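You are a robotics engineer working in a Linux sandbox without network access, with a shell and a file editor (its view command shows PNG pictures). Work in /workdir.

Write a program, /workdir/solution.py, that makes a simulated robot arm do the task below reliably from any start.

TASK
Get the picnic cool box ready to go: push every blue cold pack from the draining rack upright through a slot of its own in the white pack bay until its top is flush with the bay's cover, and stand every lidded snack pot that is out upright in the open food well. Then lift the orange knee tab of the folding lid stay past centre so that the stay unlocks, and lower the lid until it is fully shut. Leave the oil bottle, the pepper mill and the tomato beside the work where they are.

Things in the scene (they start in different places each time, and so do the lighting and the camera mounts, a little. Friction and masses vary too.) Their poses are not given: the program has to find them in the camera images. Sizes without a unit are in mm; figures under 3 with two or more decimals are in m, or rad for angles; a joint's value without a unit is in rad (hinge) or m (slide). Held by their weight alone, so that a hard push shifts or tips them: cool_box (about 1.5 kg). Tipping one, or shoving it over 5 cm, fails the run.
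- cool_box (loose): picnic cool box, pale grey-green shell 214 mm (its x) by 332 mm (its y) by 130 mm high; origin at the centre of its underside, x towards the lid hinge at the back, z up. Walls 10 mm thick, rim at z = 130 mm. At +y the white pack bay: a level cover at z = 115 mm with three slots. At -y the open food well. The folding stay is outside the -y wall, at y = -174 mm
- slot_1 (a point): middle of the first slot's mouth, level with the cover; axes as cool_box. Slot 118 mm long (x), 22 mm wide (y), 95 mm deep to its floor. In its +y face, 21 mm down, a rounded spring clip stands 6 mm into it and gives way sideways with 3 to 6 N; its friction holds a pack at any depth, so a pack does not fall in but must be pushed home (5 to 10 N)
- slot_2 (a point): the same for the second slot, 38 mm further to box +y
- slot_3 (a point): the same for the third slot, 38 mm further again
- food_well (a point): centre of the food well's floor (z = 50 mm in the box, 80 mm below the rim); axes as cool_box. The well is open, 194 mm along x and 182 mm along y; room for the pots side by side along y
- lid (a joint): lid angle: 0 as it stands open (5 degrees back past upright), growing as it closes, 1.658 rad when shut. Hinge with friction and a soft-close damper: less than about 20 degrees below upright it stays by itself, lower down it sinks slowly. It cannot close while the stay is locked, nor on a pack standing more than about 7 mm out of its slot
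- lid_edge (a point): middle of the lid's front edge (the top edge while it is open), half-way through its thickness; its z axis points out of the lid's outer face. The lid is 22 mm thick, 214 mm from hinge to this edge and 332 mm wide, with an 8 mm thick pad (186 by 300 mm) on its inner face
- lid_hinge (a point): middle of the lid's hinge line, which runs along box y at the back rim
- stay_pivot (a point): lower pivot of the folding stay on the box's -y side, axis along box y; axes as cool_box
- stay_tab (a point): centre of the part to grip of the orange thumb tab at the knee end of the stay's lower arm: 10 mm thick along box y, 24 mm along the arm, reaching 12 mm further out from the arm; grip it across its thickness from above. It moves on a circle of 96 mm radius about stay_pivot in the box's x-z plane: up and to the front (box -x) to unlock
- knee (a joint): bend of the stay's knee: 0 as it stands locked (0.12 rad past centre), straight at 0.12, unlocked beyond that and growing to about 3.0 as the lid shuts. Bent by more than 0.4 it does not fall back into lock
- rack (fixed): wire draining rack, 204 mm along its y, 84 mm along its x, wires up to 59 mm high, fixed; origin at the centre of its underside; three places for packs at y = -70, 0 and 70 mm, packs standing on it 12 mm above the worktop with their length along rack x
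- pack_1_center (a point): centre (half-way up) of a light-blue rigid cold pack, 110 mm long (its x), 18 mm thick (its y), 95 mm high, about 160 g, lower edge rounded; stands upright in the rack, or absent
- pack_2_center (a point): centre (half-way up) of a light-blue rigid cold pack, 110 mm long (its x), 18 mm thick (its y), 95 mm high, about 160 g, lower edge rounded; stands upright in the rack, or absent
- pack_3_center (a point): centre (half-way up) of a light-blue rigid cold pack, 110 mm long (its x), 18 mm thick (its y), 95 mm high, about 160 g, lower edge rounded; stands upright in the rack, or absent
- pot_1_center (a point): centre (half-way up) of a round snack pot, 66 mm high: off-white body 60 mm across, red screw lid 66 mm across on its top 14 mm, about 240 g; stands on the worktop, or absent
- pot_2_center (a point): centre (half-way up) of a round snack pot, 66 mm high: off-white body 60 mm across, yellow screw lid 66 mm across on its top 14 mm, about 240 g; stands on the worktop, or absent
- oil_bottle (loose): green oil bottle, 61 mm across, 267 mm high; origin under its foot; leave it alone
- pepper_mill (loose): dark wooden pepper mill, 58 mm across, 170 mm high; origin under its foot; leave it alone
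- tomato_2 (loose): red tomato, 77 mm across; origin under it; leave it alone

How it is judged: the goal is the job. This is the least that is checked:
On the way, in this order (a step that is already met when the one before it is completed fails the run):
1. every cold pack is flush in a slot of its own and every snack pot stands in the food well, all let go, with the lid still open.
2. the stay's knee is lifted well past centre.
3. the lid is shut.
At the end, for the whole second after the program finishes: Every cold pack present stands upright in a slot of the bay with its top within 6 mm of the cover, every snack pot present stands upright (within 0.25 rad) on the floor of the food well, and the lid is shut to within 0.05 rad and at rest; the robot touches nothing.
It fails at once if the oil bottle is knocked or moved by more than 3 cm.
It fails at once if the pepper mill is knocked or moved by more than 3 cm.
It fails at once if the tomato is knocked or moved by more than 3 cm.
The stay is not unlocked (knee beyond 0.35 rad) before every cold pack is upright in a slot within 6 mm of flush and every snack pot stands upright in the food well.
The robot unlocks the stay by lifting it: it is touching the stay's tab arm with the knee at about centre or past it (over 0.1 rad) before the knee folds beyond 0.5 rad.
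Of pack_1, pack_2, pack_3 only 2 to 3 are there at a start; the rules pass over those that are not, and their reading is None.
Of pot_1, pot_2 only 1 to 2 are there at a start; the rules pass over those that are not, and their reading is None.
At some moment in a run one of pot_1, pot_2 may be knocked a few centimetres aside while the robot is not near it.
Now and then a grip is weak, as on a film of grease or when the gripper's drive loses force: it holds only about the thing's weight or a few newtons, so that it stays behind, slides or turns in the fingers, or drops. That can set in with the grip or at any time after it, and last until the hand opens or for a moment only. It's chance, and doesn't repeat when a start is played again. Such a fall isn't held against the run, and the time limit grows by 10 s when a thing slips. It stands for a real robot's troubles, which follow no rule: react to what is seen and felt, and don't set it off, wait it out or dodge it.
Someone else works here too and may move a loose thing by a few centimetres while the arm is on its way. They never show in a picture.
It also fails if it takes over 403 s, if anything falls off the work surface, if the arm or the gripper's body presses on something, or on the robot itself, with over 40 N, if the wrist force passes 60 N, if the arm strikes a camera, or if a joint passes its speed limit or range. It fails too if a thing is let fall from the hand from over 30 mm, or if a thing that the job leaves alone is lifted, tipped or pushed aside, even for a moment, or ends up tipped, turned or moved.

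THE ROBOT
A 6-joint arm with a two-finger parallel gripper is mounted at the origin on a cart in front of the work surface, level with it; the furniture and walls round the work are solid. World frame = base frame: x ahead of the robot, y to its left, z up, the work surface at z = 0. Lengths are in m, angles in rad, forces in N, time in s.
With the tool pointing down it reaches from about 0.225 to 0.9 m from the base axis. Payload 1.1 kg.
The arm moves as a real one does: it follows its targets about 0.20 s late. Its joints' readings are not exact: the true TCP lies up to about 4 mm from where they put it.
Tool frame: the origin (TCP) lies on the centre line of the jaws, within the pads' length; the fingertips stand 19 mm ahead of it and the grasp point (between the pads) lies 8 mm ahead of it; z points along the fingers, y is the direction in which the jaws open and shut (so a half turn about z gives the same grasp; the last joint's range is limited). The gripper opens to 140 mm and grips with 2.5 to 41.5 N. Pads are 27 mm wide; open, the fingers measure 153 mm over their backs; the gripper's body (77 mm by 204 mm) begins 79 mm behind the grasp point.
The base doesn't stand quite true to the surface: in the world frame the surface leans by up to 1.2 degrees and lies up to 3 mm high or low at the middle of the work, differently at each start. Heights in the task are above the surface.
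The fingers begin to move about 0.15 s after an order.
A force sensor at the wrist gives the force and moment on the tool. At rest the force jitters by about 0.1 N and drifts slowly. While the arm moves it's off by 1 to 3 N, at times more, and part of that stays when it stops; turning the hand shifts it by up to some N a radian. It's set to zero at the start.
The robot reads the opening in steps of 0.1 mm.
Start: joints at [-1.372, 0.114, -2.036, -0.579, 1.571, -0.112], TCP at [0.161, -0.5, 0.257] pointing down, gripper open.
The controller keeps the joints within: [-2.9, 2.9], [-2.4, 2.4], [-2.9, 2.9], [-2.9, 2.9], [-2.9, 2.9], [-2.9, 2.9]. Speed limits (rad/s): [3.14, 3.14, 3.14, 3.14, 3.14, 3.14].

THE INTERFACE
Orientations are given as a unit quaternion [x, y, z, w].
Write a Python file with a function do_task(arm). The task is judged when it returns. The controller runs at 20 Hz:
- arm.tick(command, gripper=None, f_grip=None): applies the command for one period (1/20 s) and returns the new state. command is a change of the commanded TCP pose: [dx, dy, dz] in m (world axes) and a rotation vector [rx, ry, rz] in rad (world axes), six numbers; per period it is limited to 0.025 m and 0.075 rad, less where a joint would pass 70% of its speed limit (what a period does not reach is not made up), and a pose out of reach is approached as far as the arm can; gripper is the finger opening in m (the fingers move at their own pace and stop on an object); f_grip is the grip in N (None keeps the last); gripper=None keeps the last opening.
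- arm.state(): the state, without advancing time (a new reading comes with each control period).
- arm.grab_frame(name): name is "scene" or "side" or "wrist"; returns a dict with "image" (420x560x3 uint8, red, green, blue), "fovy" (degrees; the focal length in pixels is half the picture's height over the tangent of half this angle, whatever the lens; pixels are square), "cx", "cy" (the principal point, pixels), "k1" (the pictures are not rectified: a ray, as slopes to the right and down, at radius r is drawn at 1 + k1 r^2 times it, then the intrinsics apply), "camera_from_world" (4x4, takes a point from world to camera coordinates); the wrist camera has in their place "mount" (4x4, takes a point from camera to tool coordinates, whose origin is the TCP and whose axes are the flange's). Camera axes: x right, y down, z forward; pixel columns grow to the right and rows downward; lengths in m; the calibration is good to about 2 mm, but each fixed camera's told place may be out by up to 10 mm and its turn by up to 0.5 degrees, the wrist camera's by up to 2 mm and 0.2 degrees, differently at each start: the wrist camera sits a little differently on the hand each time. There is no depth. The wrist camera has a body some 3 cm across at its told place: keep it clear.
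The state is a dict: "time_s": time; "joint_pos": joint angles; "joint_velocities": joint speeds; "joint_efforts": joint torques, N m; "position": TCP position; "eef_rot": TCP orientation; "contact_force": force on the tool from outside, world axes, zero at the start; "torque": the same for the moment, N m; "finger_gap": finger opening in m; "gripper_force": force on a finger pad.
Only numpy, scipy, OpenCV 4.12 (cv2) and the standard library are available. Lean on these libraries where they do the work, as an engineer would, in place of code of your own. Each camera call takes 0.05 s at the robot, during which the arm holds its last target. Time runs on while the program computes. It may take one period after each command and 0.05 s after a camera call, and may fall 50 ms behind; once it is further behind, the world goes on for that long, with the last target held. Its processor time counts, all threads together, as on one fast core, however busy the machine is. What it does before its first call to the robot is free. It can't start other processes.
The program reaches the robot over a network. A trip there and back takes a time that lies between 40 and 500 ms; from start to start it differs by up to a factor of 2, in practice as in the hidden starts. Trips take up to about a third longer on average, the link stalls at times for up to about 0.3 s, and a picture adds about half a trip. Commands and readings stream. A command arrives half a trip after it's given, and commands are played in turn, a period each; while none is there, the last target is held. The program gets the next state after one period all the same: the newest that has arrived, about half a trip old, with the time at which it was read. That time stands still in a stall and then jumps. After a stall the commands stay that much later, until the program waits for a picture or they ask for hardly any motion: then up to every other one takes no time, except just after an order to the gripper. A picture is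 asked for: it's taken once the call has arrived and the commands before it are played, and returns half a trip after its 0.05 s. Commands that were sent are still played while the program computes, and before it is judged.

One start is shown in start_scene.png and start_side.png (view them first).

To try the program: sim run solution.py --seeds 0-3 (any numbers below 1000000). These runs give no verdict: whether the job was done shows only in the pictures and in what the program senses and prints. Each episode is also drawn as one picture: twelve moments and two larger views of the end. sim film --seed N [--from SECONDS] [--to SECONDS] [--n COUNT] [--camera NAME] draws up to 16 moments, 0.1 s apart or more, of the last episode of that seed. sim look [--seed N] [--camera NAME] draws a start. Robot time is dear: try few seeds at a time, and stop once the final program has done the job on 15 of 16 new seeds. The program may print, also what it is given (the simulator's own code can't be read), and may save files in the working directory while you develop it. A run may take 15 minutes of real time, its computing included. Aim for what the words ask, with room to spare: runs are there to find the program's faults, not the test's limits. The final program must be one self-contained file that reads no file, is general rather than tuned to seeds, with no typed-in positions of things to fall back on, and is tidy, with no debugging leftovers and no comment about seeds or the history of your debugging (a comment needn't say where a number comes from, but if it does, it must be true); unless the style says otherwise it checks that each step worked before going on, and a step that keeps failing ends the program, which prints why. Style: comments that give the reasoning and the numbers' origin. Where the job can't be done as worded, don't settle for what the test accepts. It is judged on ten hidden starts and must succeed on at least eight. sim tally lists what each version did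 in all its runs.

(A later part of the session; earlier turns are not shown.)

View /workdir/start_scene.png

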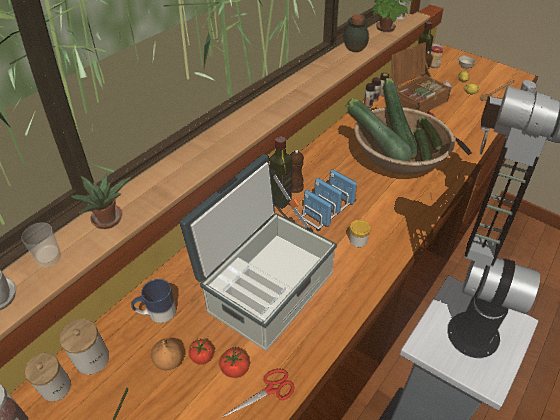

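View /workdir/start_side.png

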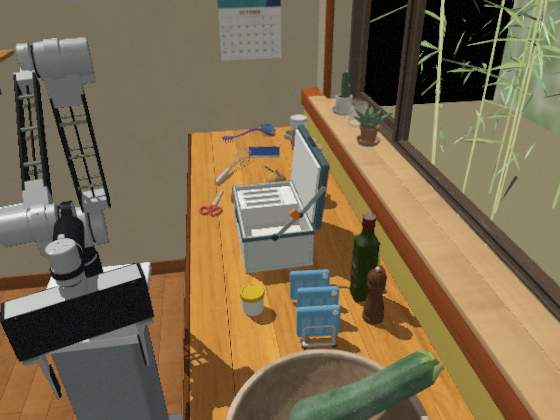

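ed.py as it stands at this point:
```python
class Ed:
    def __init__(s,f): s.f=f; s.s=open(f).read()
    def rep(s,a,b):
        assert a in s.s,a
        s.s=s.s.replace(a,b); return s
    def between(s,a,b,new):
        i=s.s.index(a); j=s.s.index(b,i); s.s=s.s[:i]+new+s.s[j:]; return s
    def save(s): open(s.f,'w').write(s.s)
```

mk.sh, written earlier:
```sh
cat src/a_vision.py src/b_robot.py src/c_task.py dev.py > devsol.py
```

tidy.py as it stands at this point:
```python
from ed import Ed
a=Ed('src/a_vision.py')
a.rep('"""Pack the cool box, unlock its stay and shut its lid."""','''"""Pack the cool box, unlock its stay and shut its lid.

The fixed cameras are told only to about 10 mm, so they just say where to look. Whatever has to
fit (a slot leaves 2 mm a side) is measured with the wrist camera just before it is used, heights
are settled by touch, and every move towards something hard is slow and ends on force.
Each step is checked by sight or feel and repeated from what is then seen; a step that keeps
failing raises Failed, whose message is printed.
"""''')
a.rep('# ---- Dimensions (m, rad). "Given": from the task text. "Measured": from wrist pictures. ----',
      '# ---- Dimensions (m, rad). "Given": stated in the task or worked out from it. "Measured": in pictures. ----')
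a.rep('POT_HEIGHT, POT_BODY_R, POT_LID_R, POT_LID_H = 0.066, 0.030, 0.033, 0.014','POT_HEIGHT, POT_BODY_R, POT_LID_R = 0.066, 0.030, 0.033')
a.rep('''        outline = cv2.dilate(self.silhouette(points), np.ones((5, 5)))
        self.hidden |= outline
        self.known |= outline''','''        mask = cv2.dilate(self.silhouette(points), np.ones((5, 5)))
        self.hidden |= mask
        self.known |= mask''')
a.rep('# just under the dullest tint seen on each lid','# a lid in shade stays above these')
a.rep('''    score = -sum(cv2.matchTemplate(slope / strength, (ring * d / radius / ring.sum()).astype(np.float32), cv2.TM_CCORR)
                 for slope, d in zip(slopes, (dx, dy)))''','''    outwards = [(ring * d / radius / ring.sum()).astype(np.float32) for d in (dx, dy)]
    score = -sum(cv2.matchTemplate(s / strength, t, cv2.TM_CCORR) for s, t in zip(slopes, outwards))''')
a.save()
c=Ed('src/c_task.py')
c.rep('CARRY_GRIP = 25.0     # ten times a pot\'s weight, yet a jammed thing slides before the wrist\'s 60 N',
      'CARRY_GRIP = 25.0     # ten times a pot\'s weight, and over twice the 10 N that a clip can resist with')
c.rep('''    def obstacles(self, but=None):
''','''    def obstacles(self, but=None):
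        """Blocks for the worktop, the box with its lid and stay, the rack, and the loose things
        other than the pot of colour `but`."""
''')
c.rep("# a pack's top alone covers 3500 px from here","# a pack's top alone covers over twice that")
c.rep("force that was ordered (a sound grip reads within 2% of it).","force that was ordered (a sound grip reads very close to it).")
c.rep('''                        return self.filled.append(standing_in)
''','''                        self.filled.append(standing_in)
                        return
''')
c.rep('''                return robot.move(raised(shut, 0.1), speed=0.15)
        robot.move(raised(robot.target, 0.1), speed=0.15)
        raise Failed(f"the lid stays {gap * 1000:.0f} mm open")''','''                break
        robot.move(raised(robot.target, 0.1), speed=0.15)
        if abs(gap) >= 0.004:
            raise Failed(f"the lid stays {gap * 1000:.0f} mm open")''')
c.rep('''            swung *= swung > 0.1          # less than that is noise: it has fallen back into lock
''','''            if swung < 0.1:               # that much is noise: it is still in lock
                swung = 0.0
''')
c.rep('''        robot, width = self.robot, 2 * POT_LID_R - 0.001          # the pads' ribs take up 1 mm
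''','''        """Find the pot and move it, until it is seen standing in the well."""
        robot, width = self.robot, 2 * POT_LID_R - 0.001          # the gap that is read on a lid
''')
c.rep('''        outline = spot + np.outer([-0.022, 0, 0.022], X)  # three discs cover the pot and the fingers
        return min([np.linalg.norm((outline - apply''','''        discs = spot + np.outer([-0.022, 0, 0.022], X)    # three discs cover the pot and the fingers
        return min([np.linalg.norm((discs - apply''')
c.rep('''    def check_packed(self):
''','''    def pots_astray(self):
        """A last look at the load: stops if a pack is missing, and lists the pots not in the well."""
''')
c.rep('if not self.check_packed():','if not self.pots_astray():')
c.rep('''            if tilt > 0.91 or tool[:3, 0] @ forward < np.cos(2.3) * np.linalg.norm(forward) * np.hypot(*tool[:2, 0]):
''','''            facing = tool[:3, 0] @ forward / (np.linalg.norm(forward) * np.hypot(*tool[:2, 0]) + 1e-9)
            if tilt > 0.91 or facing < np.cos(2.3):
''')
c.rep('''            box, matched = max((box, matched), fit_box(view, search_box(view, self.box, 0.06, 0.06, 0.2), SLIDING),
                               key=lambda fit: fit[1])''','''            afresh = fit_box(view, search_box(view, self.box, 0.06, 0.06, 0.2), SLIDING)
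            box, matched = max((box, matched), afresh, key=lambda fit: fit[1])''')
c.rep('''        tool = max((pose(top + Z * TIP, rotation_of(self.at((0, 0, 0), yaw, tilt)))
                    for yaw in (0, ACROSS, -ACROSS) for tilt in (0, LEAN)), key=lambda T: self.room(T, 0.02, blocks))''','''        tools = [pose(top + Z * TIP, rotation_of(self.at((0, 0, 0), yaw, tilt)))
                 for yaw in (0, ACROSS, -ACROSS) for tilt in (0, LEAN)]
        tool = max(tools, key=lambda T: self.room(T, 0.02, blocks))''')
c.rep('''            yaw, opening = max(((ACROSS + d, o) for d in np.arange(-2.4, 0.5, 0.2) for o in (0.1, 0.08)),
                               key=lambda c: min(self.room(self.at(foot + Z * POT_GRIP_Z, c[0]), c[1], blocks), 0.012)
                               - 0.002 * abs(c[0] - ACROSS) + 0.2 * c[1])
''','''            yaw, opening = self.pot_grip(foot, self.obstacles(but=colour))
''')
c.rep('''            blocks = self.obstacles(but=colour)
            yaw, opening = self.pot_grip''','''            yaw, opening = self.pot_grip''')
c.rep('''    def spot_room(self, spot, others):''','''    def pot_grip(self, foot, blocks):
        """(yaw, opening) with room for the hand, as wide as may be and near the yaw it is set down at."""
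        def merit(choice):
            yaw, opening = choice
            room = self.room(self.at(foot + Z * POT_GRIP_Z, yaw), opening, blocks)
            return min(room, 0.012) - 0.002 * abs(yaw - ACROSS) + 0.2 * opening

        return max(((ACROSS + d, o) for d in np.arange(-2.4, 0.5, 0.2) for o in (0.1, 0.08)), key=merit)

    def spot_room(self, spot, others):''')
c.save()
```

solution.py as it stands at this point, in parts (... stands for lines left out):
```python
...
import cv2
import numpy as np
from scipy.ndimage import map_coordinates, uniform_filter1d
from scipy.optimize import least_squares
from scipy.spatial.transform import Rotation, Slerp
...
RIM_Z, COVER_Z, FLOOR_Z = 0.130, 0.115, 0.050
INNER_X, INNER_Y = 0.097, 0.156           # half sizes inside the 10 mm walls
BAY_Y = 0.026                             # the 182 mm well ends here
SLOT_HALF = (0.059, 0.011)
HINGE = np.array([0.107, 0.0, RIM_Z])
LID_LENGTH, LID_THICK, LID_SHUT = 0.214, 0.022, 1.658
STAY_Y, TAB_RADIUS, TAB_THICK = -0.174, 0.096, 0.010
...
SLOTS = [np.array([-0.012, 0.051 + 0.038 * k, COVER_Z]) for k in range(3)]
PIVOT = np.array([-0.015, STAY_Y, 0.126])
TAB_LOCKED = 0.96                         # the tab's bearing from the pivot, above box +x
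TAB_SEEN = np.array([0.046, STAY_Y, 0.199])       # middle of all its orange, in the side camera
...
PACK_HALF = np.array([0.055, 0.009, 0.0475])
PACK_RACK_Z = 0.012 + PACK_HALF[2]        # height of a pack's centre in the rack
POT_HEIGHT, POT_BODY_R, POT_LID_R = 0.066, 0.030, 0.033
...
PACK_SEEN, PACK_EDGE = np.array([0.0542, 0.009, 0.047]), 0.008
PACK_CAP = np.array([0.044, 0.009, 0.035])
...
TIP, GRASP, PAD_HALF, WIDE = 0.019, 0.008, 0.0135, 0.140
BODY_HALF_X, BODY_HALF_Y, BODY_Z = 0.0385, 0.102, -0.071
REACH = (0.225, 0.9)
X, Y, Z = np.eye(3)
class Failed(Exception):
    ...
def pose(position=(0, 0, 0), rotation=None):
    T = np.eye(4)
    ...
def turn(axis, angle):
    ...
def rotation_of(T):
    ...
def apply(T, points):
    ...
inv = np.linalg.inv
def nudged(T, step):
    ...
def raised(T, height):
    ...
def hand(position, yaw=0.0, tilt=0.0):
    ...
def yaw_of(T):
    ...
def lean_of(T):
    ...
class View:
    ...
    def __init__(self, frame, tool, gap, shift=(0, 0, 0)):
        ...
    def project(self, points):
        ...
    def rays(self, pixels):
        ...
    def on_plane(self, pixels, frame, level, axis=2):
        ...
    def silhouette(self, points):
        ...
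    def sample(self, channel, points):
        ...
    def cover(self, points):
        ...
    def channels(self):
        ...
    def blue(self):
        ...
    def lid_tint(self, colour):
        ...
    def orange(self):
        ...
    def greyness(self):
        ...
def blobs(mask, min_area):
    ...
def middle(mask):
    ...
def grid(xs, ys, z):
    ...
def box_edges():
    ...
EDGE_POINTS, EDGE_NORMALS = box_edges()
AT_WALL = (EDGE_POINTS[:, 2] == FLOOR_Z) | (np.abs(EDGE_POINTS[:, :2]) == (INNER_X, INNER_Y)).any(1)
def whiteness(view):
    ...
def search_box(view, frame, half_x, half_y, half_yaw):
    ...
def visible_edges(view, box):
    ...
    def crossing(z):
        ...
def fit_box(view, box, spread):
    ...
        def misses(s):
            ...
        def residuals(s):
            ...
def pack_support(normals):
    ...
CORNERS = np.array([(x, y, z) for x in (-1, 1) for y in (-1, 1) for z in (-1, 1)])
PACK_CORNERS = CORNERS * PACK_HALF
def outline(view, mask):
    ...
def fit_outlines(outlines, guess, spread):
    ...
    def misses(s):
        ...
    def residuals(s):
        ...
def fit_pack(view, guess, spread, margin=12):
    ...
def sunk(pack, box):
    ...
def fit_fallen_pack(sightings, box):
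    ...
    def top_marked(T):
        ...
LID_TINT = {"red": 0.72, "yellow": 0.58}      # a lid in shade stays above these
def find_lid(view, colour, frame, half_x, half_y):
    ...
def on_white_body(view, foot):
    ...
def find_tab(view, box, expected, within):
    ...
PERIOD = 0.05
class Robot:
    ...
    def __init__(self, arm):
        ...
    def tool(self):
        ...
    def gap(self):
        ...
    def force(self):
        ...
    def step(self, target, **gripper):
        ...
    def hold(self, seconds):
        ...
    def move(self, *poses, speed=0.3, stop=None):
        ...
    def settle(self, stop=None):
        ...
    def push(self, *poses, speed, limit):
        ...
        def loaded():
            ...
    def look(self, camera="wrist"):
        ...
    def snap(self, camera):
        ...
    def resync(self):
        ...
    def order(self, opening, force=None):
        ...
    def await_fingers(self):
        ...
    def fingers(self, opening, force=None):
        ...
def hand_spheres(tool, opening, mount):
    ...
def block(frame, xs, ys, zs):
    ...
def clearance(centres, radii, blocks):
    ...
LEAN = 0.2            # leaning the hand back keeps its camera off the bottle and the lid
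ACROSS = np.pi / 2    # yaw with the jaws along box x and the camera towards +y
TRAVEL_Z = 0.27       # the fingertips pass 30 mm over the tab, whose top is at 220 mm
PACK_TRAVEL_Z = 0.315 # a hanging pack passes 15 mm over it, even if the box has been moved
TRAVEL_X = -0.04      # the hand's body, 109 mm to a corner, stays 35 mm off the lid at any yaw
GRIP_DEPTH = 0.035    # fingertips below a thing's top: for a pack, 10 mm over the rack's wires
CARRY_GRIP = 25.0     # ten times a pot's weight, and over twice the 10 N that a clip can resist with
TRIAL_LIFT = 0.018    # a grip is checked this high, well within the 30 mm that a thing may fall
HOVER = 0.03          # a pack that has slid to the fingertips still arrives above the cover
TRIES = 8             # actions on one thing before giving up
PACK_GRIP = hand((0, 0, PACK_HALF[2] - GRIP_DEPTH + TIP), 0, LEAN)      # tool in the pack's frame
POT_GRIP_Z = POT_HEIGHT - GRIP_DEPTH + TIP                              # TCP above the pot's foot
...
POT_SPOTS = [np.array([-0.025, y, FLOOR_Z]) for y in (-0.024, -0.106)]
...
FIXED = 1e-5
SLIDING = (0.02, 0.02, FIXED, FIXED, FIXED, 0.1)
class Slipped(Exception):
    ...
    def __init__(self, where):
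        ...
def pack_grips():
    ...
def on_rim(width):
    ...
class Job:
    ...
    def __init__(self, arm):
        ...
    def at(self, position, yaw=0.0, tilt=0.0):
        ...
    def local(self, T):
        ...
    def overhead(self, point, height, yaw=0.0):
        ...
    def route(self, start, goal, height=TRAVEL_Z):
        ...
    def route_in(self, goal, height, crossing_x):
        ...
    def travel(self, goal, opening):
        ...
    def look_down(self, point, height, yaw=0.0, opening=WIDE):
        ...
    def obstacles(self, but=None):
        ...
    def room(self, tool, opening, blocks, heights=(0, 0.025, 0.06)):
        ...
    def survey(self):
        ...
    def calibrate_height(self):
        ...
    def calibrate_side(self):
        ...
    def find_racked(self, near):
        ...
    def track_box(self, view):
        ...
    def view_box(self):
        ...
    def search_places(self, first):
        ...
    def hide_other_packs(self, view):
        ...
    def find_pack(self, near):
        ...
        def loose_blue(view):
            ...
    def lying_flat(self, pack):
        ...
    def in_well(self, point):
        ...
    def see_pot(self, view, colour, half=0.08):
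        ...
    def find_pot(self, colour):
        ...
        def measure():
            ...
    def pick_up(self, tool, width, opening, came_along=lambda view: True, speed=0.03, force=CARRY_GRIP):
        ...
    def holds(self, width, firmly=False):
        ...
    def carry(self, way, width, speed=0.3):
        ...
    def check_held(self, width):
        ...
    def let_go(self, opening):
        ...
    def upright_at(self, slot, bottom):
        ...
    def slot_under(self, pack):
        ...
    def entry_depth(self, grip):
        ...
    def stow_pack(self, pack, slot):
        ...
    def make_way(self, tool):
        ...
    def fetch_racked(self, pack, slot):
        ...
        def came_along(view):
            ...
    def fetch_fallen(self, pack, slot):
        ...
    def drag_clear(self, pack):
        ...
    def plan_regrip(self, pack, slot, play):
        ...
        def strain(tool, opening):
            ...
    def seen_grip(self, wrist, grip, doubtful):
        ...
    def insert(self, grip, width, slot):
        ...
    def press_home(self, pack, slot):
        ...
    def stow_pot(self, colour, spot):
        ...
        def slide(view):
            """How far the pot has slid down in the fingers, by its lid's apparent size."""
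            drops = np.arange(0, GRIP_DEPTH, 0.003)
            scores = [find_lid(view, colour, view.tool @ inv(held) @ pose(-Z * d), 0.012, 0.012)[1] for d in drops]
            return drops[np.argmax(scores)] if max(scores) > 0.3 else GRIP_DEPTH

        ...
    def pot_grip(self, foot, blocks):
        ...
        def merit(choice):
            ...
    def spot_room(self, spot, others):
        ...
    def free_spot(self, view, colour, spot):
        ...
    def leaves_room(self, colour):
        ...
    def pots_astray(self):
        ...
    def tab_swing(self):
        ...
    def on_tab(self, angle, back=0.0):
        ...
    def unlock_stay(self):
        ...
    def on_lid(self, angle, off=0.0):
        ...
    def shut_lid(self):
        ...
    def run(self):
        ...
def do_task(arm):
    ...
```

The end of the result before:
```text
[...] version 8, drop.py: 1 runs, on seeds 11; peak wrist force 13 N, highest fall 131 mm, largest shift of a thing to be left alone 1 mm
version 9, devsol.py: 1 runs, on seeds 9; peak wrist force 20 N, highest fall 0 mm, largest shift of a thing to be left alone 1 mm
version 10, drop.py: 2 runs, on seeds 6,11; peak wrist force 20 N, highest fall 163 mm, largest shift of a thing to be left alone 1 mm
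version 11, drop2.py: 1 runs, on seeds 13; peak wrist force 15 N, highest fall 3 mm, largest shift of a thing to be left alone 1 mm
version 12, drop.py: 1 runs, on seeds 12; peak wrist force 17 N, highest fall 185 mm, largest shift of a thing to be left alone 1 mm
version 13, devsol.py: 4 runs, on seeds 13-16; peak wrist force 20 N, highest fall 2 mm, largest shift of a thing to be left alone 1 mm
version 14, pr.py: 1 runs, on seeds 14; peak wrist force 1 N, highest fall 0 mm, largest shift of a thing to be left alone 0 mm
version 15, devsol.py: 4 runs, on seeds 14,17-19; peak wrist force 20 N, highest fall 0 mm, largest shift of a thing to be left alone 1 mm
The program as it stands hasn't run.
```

```bash
cd /workdir && sed -n 1180p solution.py; python3 - <<'EOF'
from ed import Ed
c=Ed('src/c_task.py')
c.rep('''            scores = [find_lid(view, colour, view.tool @ inv(held) @ pose(-Z * d), 0.012, 0.012)[1] for d in drops]''','''            scores = [find_lid(view, colour, view.tool @ inv(held) @ pose(-Z * d), 0.012, 0.012)[1] for d in drops]''').save()
EOF
awk 'length>112{print FNR": "$0}' solution.py
```

```text
            robot.move(self.upright_at(slot, HOVER - 0.005) @ aimed, self.upright_at(slot, 0.008) @ aimed, speed=0.05)
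712:             return [raised(start, max(0, (goal - start)[2, 3])), raised(goal, max(0, (start - goal)[2, 3])), goal]
751:                   block(box @ pose(HINGE, turn(Y, LID_SHUT - np.pi / 2)), (-0.008, 0.1), outer_y, (0, LID_LENGTH)),
1139:                     options.append((cost + strain(goal @ grip, width + 0.012) + 0.05 * lever, grip, width, goal))
1180:             robot.move(self.upright_at(slot, HOVER - 0.005) @ aimed, self.upright_at(slot, 0.008) @ aimed, speed=0.05)
1223:             scores = [find_lid(view, colour, view.tool @ inv(held) @ pose(-Z * d), 0.012, 0.012)[1] for d in drops]
1329:                     robot.push(*map(self.on_tab, np.linspace(angle, TAB_LOCKED + 0.55, 12)), speed=0.012, limit=12)
1354:                 or robot.push(*map(self.on_lid, np.arange(0.1, 0.95, 0.1)), speed=0.035, limit=4.5) is not None):
```

```bash
cd /workdir && python3 - <<'EOF'
from ed import Ed
c=Ed('src/c_task.py')
c.rep('''robot.move(self.upright_at(slot, HOVER - 0.005) @ aimed, self.upright_at(slot, 0.008) @ aimed, speed=0.05)''','''robot.move(*[self.upright_at(slot, h) @ aimed for h in (HOVER - 0.005, 0.008)], speed=0.05)''').save()
EOF
sh mk.sh; time sim run solution.py --seeds 20-23
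```

```text
seed 20: ran (193.52 s, 5.83 s of it while the program computed)
  peaks (forces smoothed over 0.04 s; joint_speed as a share of its limit): {'wrist_N': 19.29, 'joint_speed': 0.64}; upsets: ['cool_box was moved 26 mm at 9.2 s']
  printed:
    A grip did not take; trying again.
    Done: 2 packs and 2 pot(s) are in, and the lid is shut.
seed 21: ran (170.65 s, 2.79 s of it while the program computed)
  peaks (forces smoothed over 0.04 s; joint_speed as a share of its limit): {'wrist_N': 15.04, 'joint_speed': 0.62}; upsets: ['pot_1 knocked at 44.6 s']
  printed:
    Done: 2 packs and 2 pot(s) are in, and the lid is shut.
seed 22: ran (211.15 s, 3.0 s of it while the program computed)
  peaks (forces smoothed over 0.04 s; joint_speed as a share of its limit): {'wrist_N': 21.29, 'joint_speed': 0.61}
  printed:
    The stay is in the hand's way; easing the box 9 mm aside.
    Done: 3 packs and 2 pot(s) are in, and the lid is shut.
seed 23: ran (164.87 s, 4.06 s of it while the program computed)
  peaks (forces smoothed over 0.04 s; joint_speed as a share of its limit): {'wrist_N': 18.54, 'joint_speed': 0.62}; upsets: ['cool_box was moved 27 mm at 8.7 s', 'pot_1 knocked at 39.0 s']
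  printed:
    A grip did not take; trying again.
    Done: 2 packs and 1 pot(s) are in, and the lid is shut.
seed 20 drawn, picture: /workdir/pics/film_37_20.png
seed 21 drawn, picture: /workdir/pics/film_37_21.png
seed 22 drawn, picture: /workdir/pics/film_37_22.png
seed 23 drawn, picture: /workdir/pics/film_37_23.png
4 run

real	7m15.449s
user	0m0.074s
sys	0m0.011s
```

View /workdir/pics/film_37_20.png

View /workdir/pics/film_37_21.png

View /workdir/pics/film_37_22.png

View /workdir/pics/film_37_23.png

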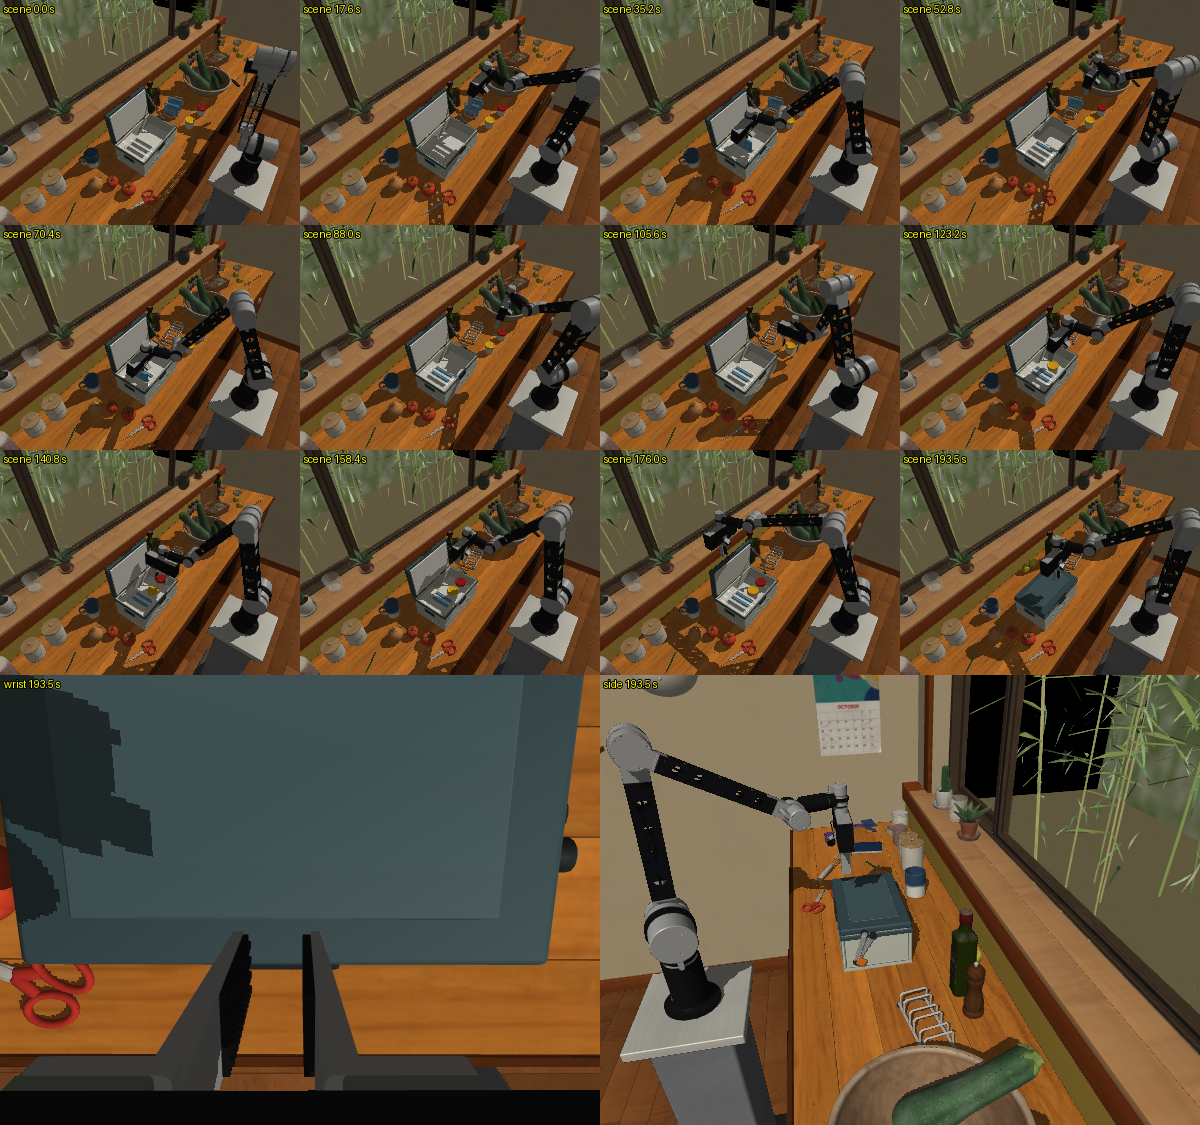

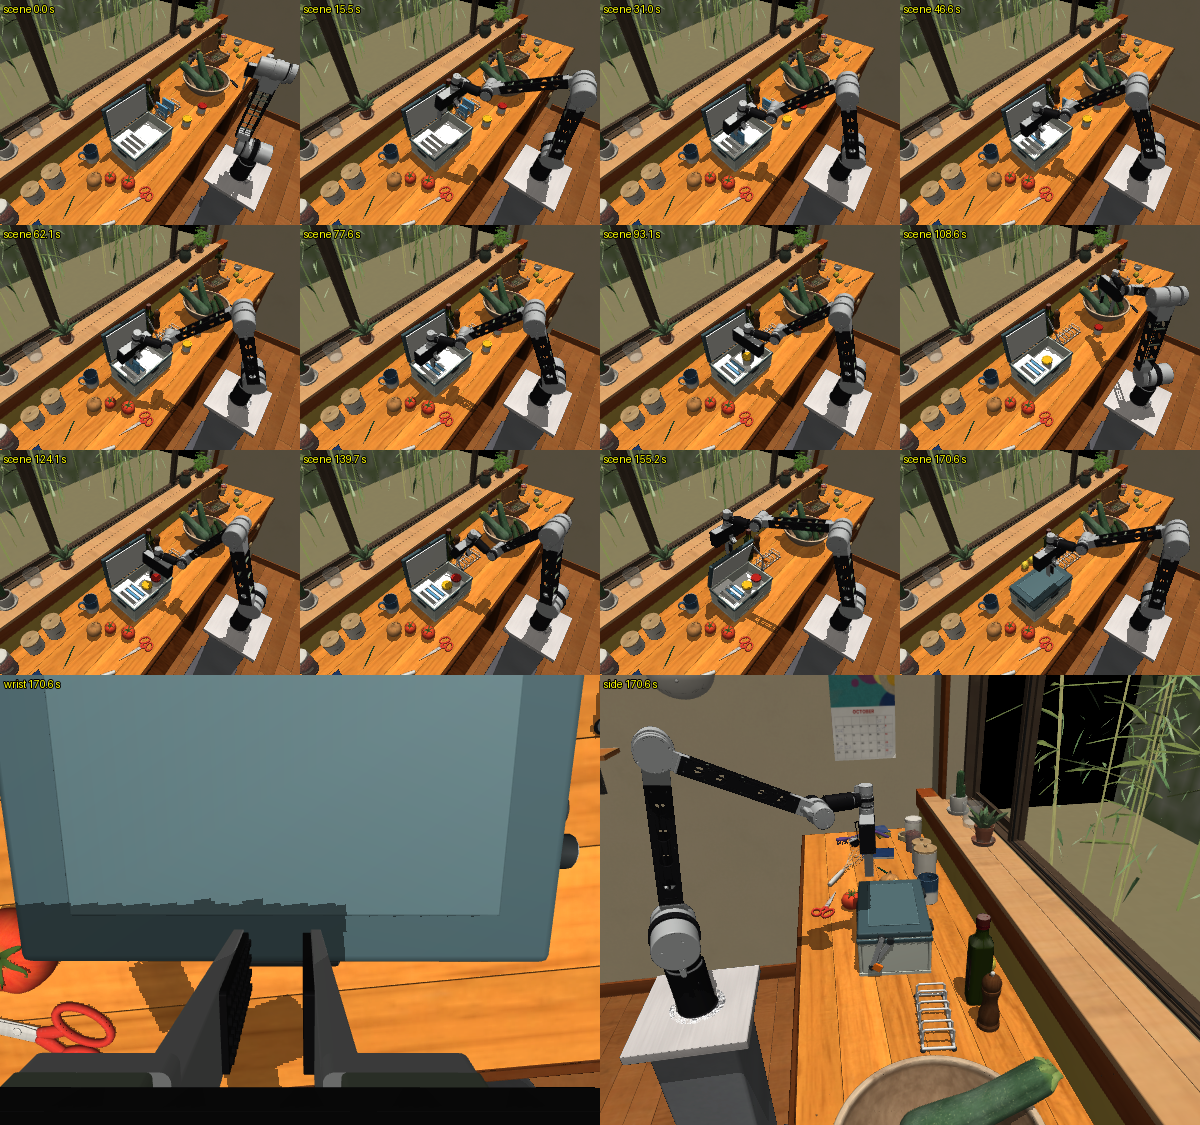

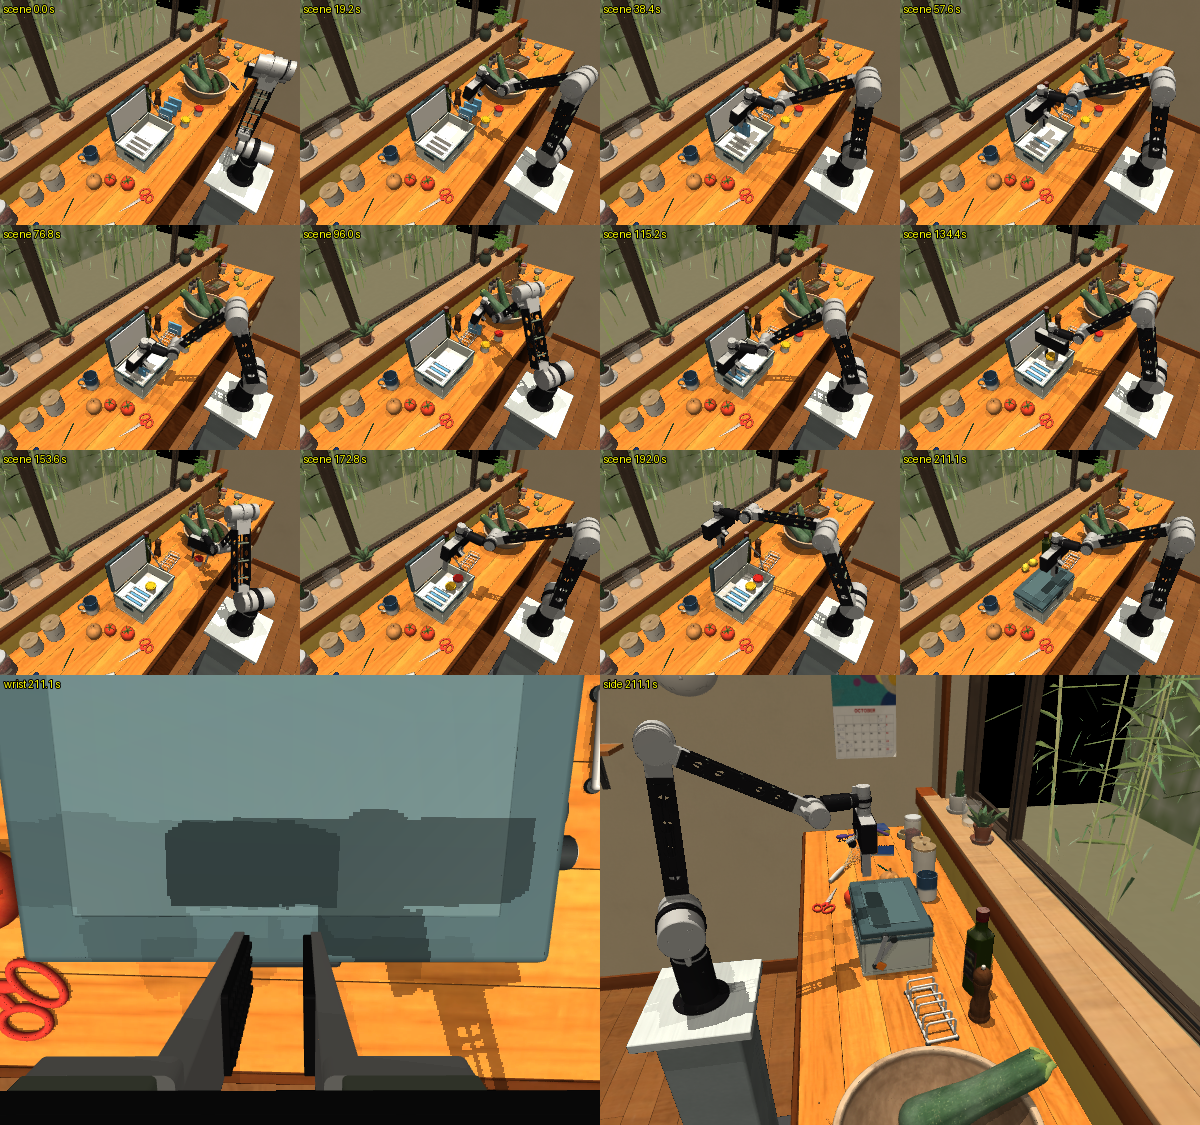

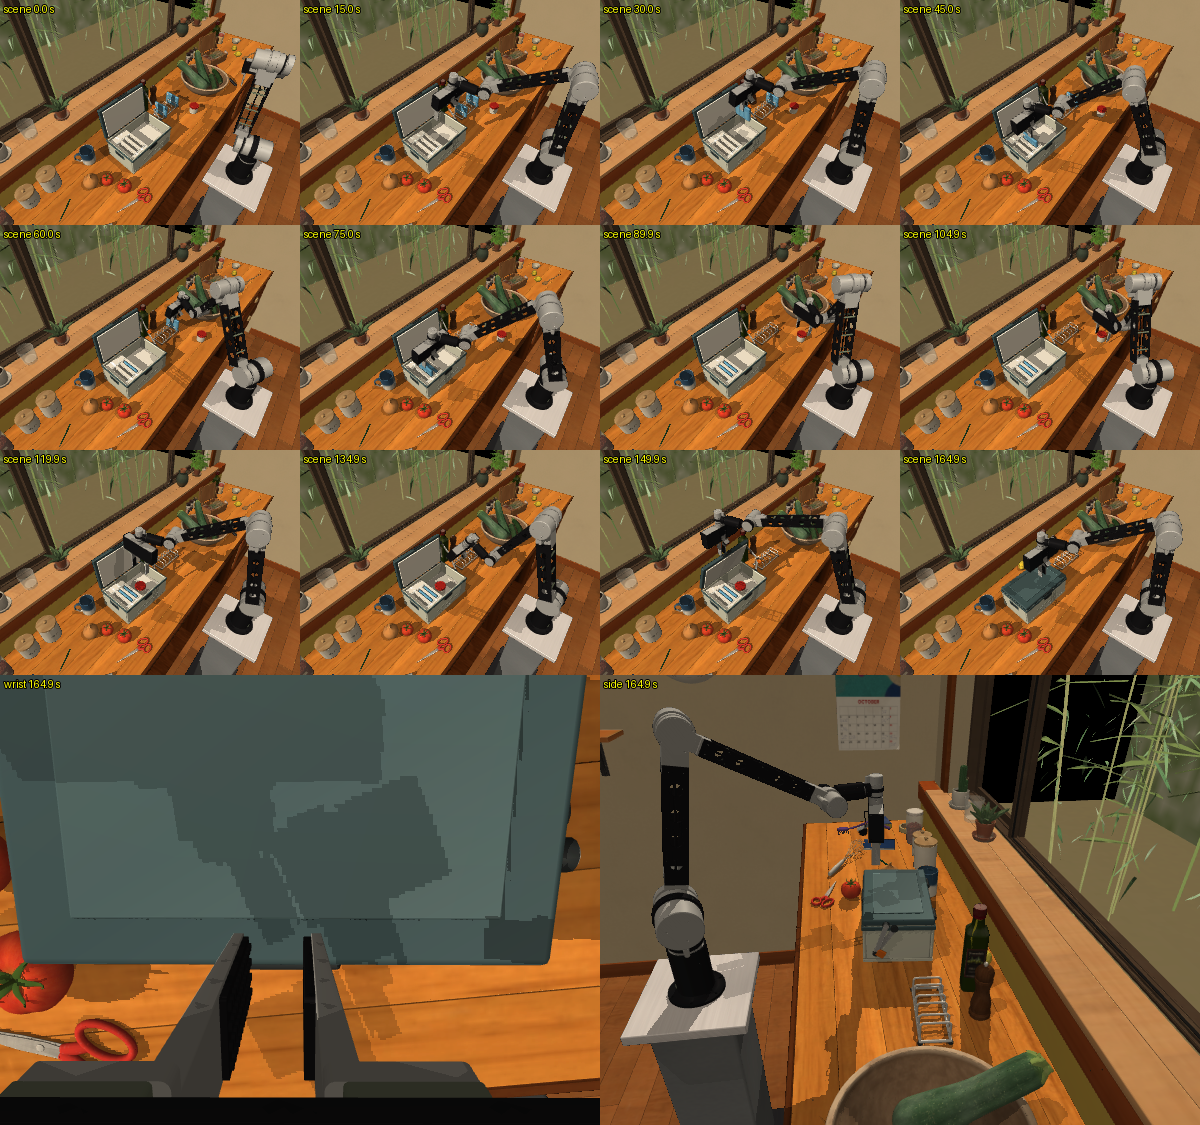

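```bash
cd /workdir && sim run solution.py --seeds 24-27; sim tally | tail -2
```

```text
seed 24: ran (181.86 s, 3.59 s of it while the program computed)
  peaks (forces smoothed over 0.04 s; joint_speed as a share of its limit): {'wrist_N': 22.07, 'joint_speed': 0.64}; upsets: ['cool_box was moved 35 mm at 10.0 s', 'pot_2 knocked at 47.8 s']
  printed:
    Done: 3 packs and 1 pot(s) are in, and the lid is shut.
seed 25: ran (170.14 s, 3.38 s of it while the program computed)
  peaks (forces smoothed over 0.04 s; joint_speed as a share of its limit): {'wrist_N': 22.95, 'joint_speed': 0.62}
  printed:
    A grip did not take; trying again.
    Done: 2 packs and 1 pot(s) are in, and the lid is shut.
seed 26: ran (147.82 s, 2.31 s of it while the program computed)
  peaks (forces smoothed over 0.04 s; joint_speed as a share of its limit): {'wrist_N': 18.26, 'joint_speed': 0.61}; upsets: ['pot_1 knocked at 17.9 s']
  printed:
    Done: 2 packs and 1 pot(s) are in, and the lid is shut.
seed 27: ran (207.55 s, 3.73 s of it while the program computed)
  peaks (forces smoothed over 0.04 s; joint_speed as a share of its limit): {'wrist_N': 21.2, 'joint_speed': 0.64}; upsets: ['cool_box was moved 32 mm at 8.8 s']
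  printed:
    Done: 3 packs and 2 pot(s) are in, and the lid is shut.
seed 24 drawn, picture: /workdir/pics/film_41_24.png
seed 25 drawn, picture: /workdir/pics/film_41_25.png
seed 26 drawn, picture: /workdir/pics/film_41_26.png
seed 27 drawn, picture: /workdir/pics/film_41_27.png
4 run
version 15, devsol.py: 4 runs, on seeds 14,17-19; peak wrist force 20 N, highest fall 0 mm, largest shift of a thing to be left alone 1 mm
version 16, solution.py as it stands: 8 runs, on seeds 20-27; peak wrist force 23 N, highest fall 0 mm, largest shift of a thing to be left alone 1 mm
```

View /workdir/pics/film_41_24.png

View /workdir/pics/film_41_25.png

View /workdir/pics/film_41_26.png

View /workdir/pics/film_41_27.png

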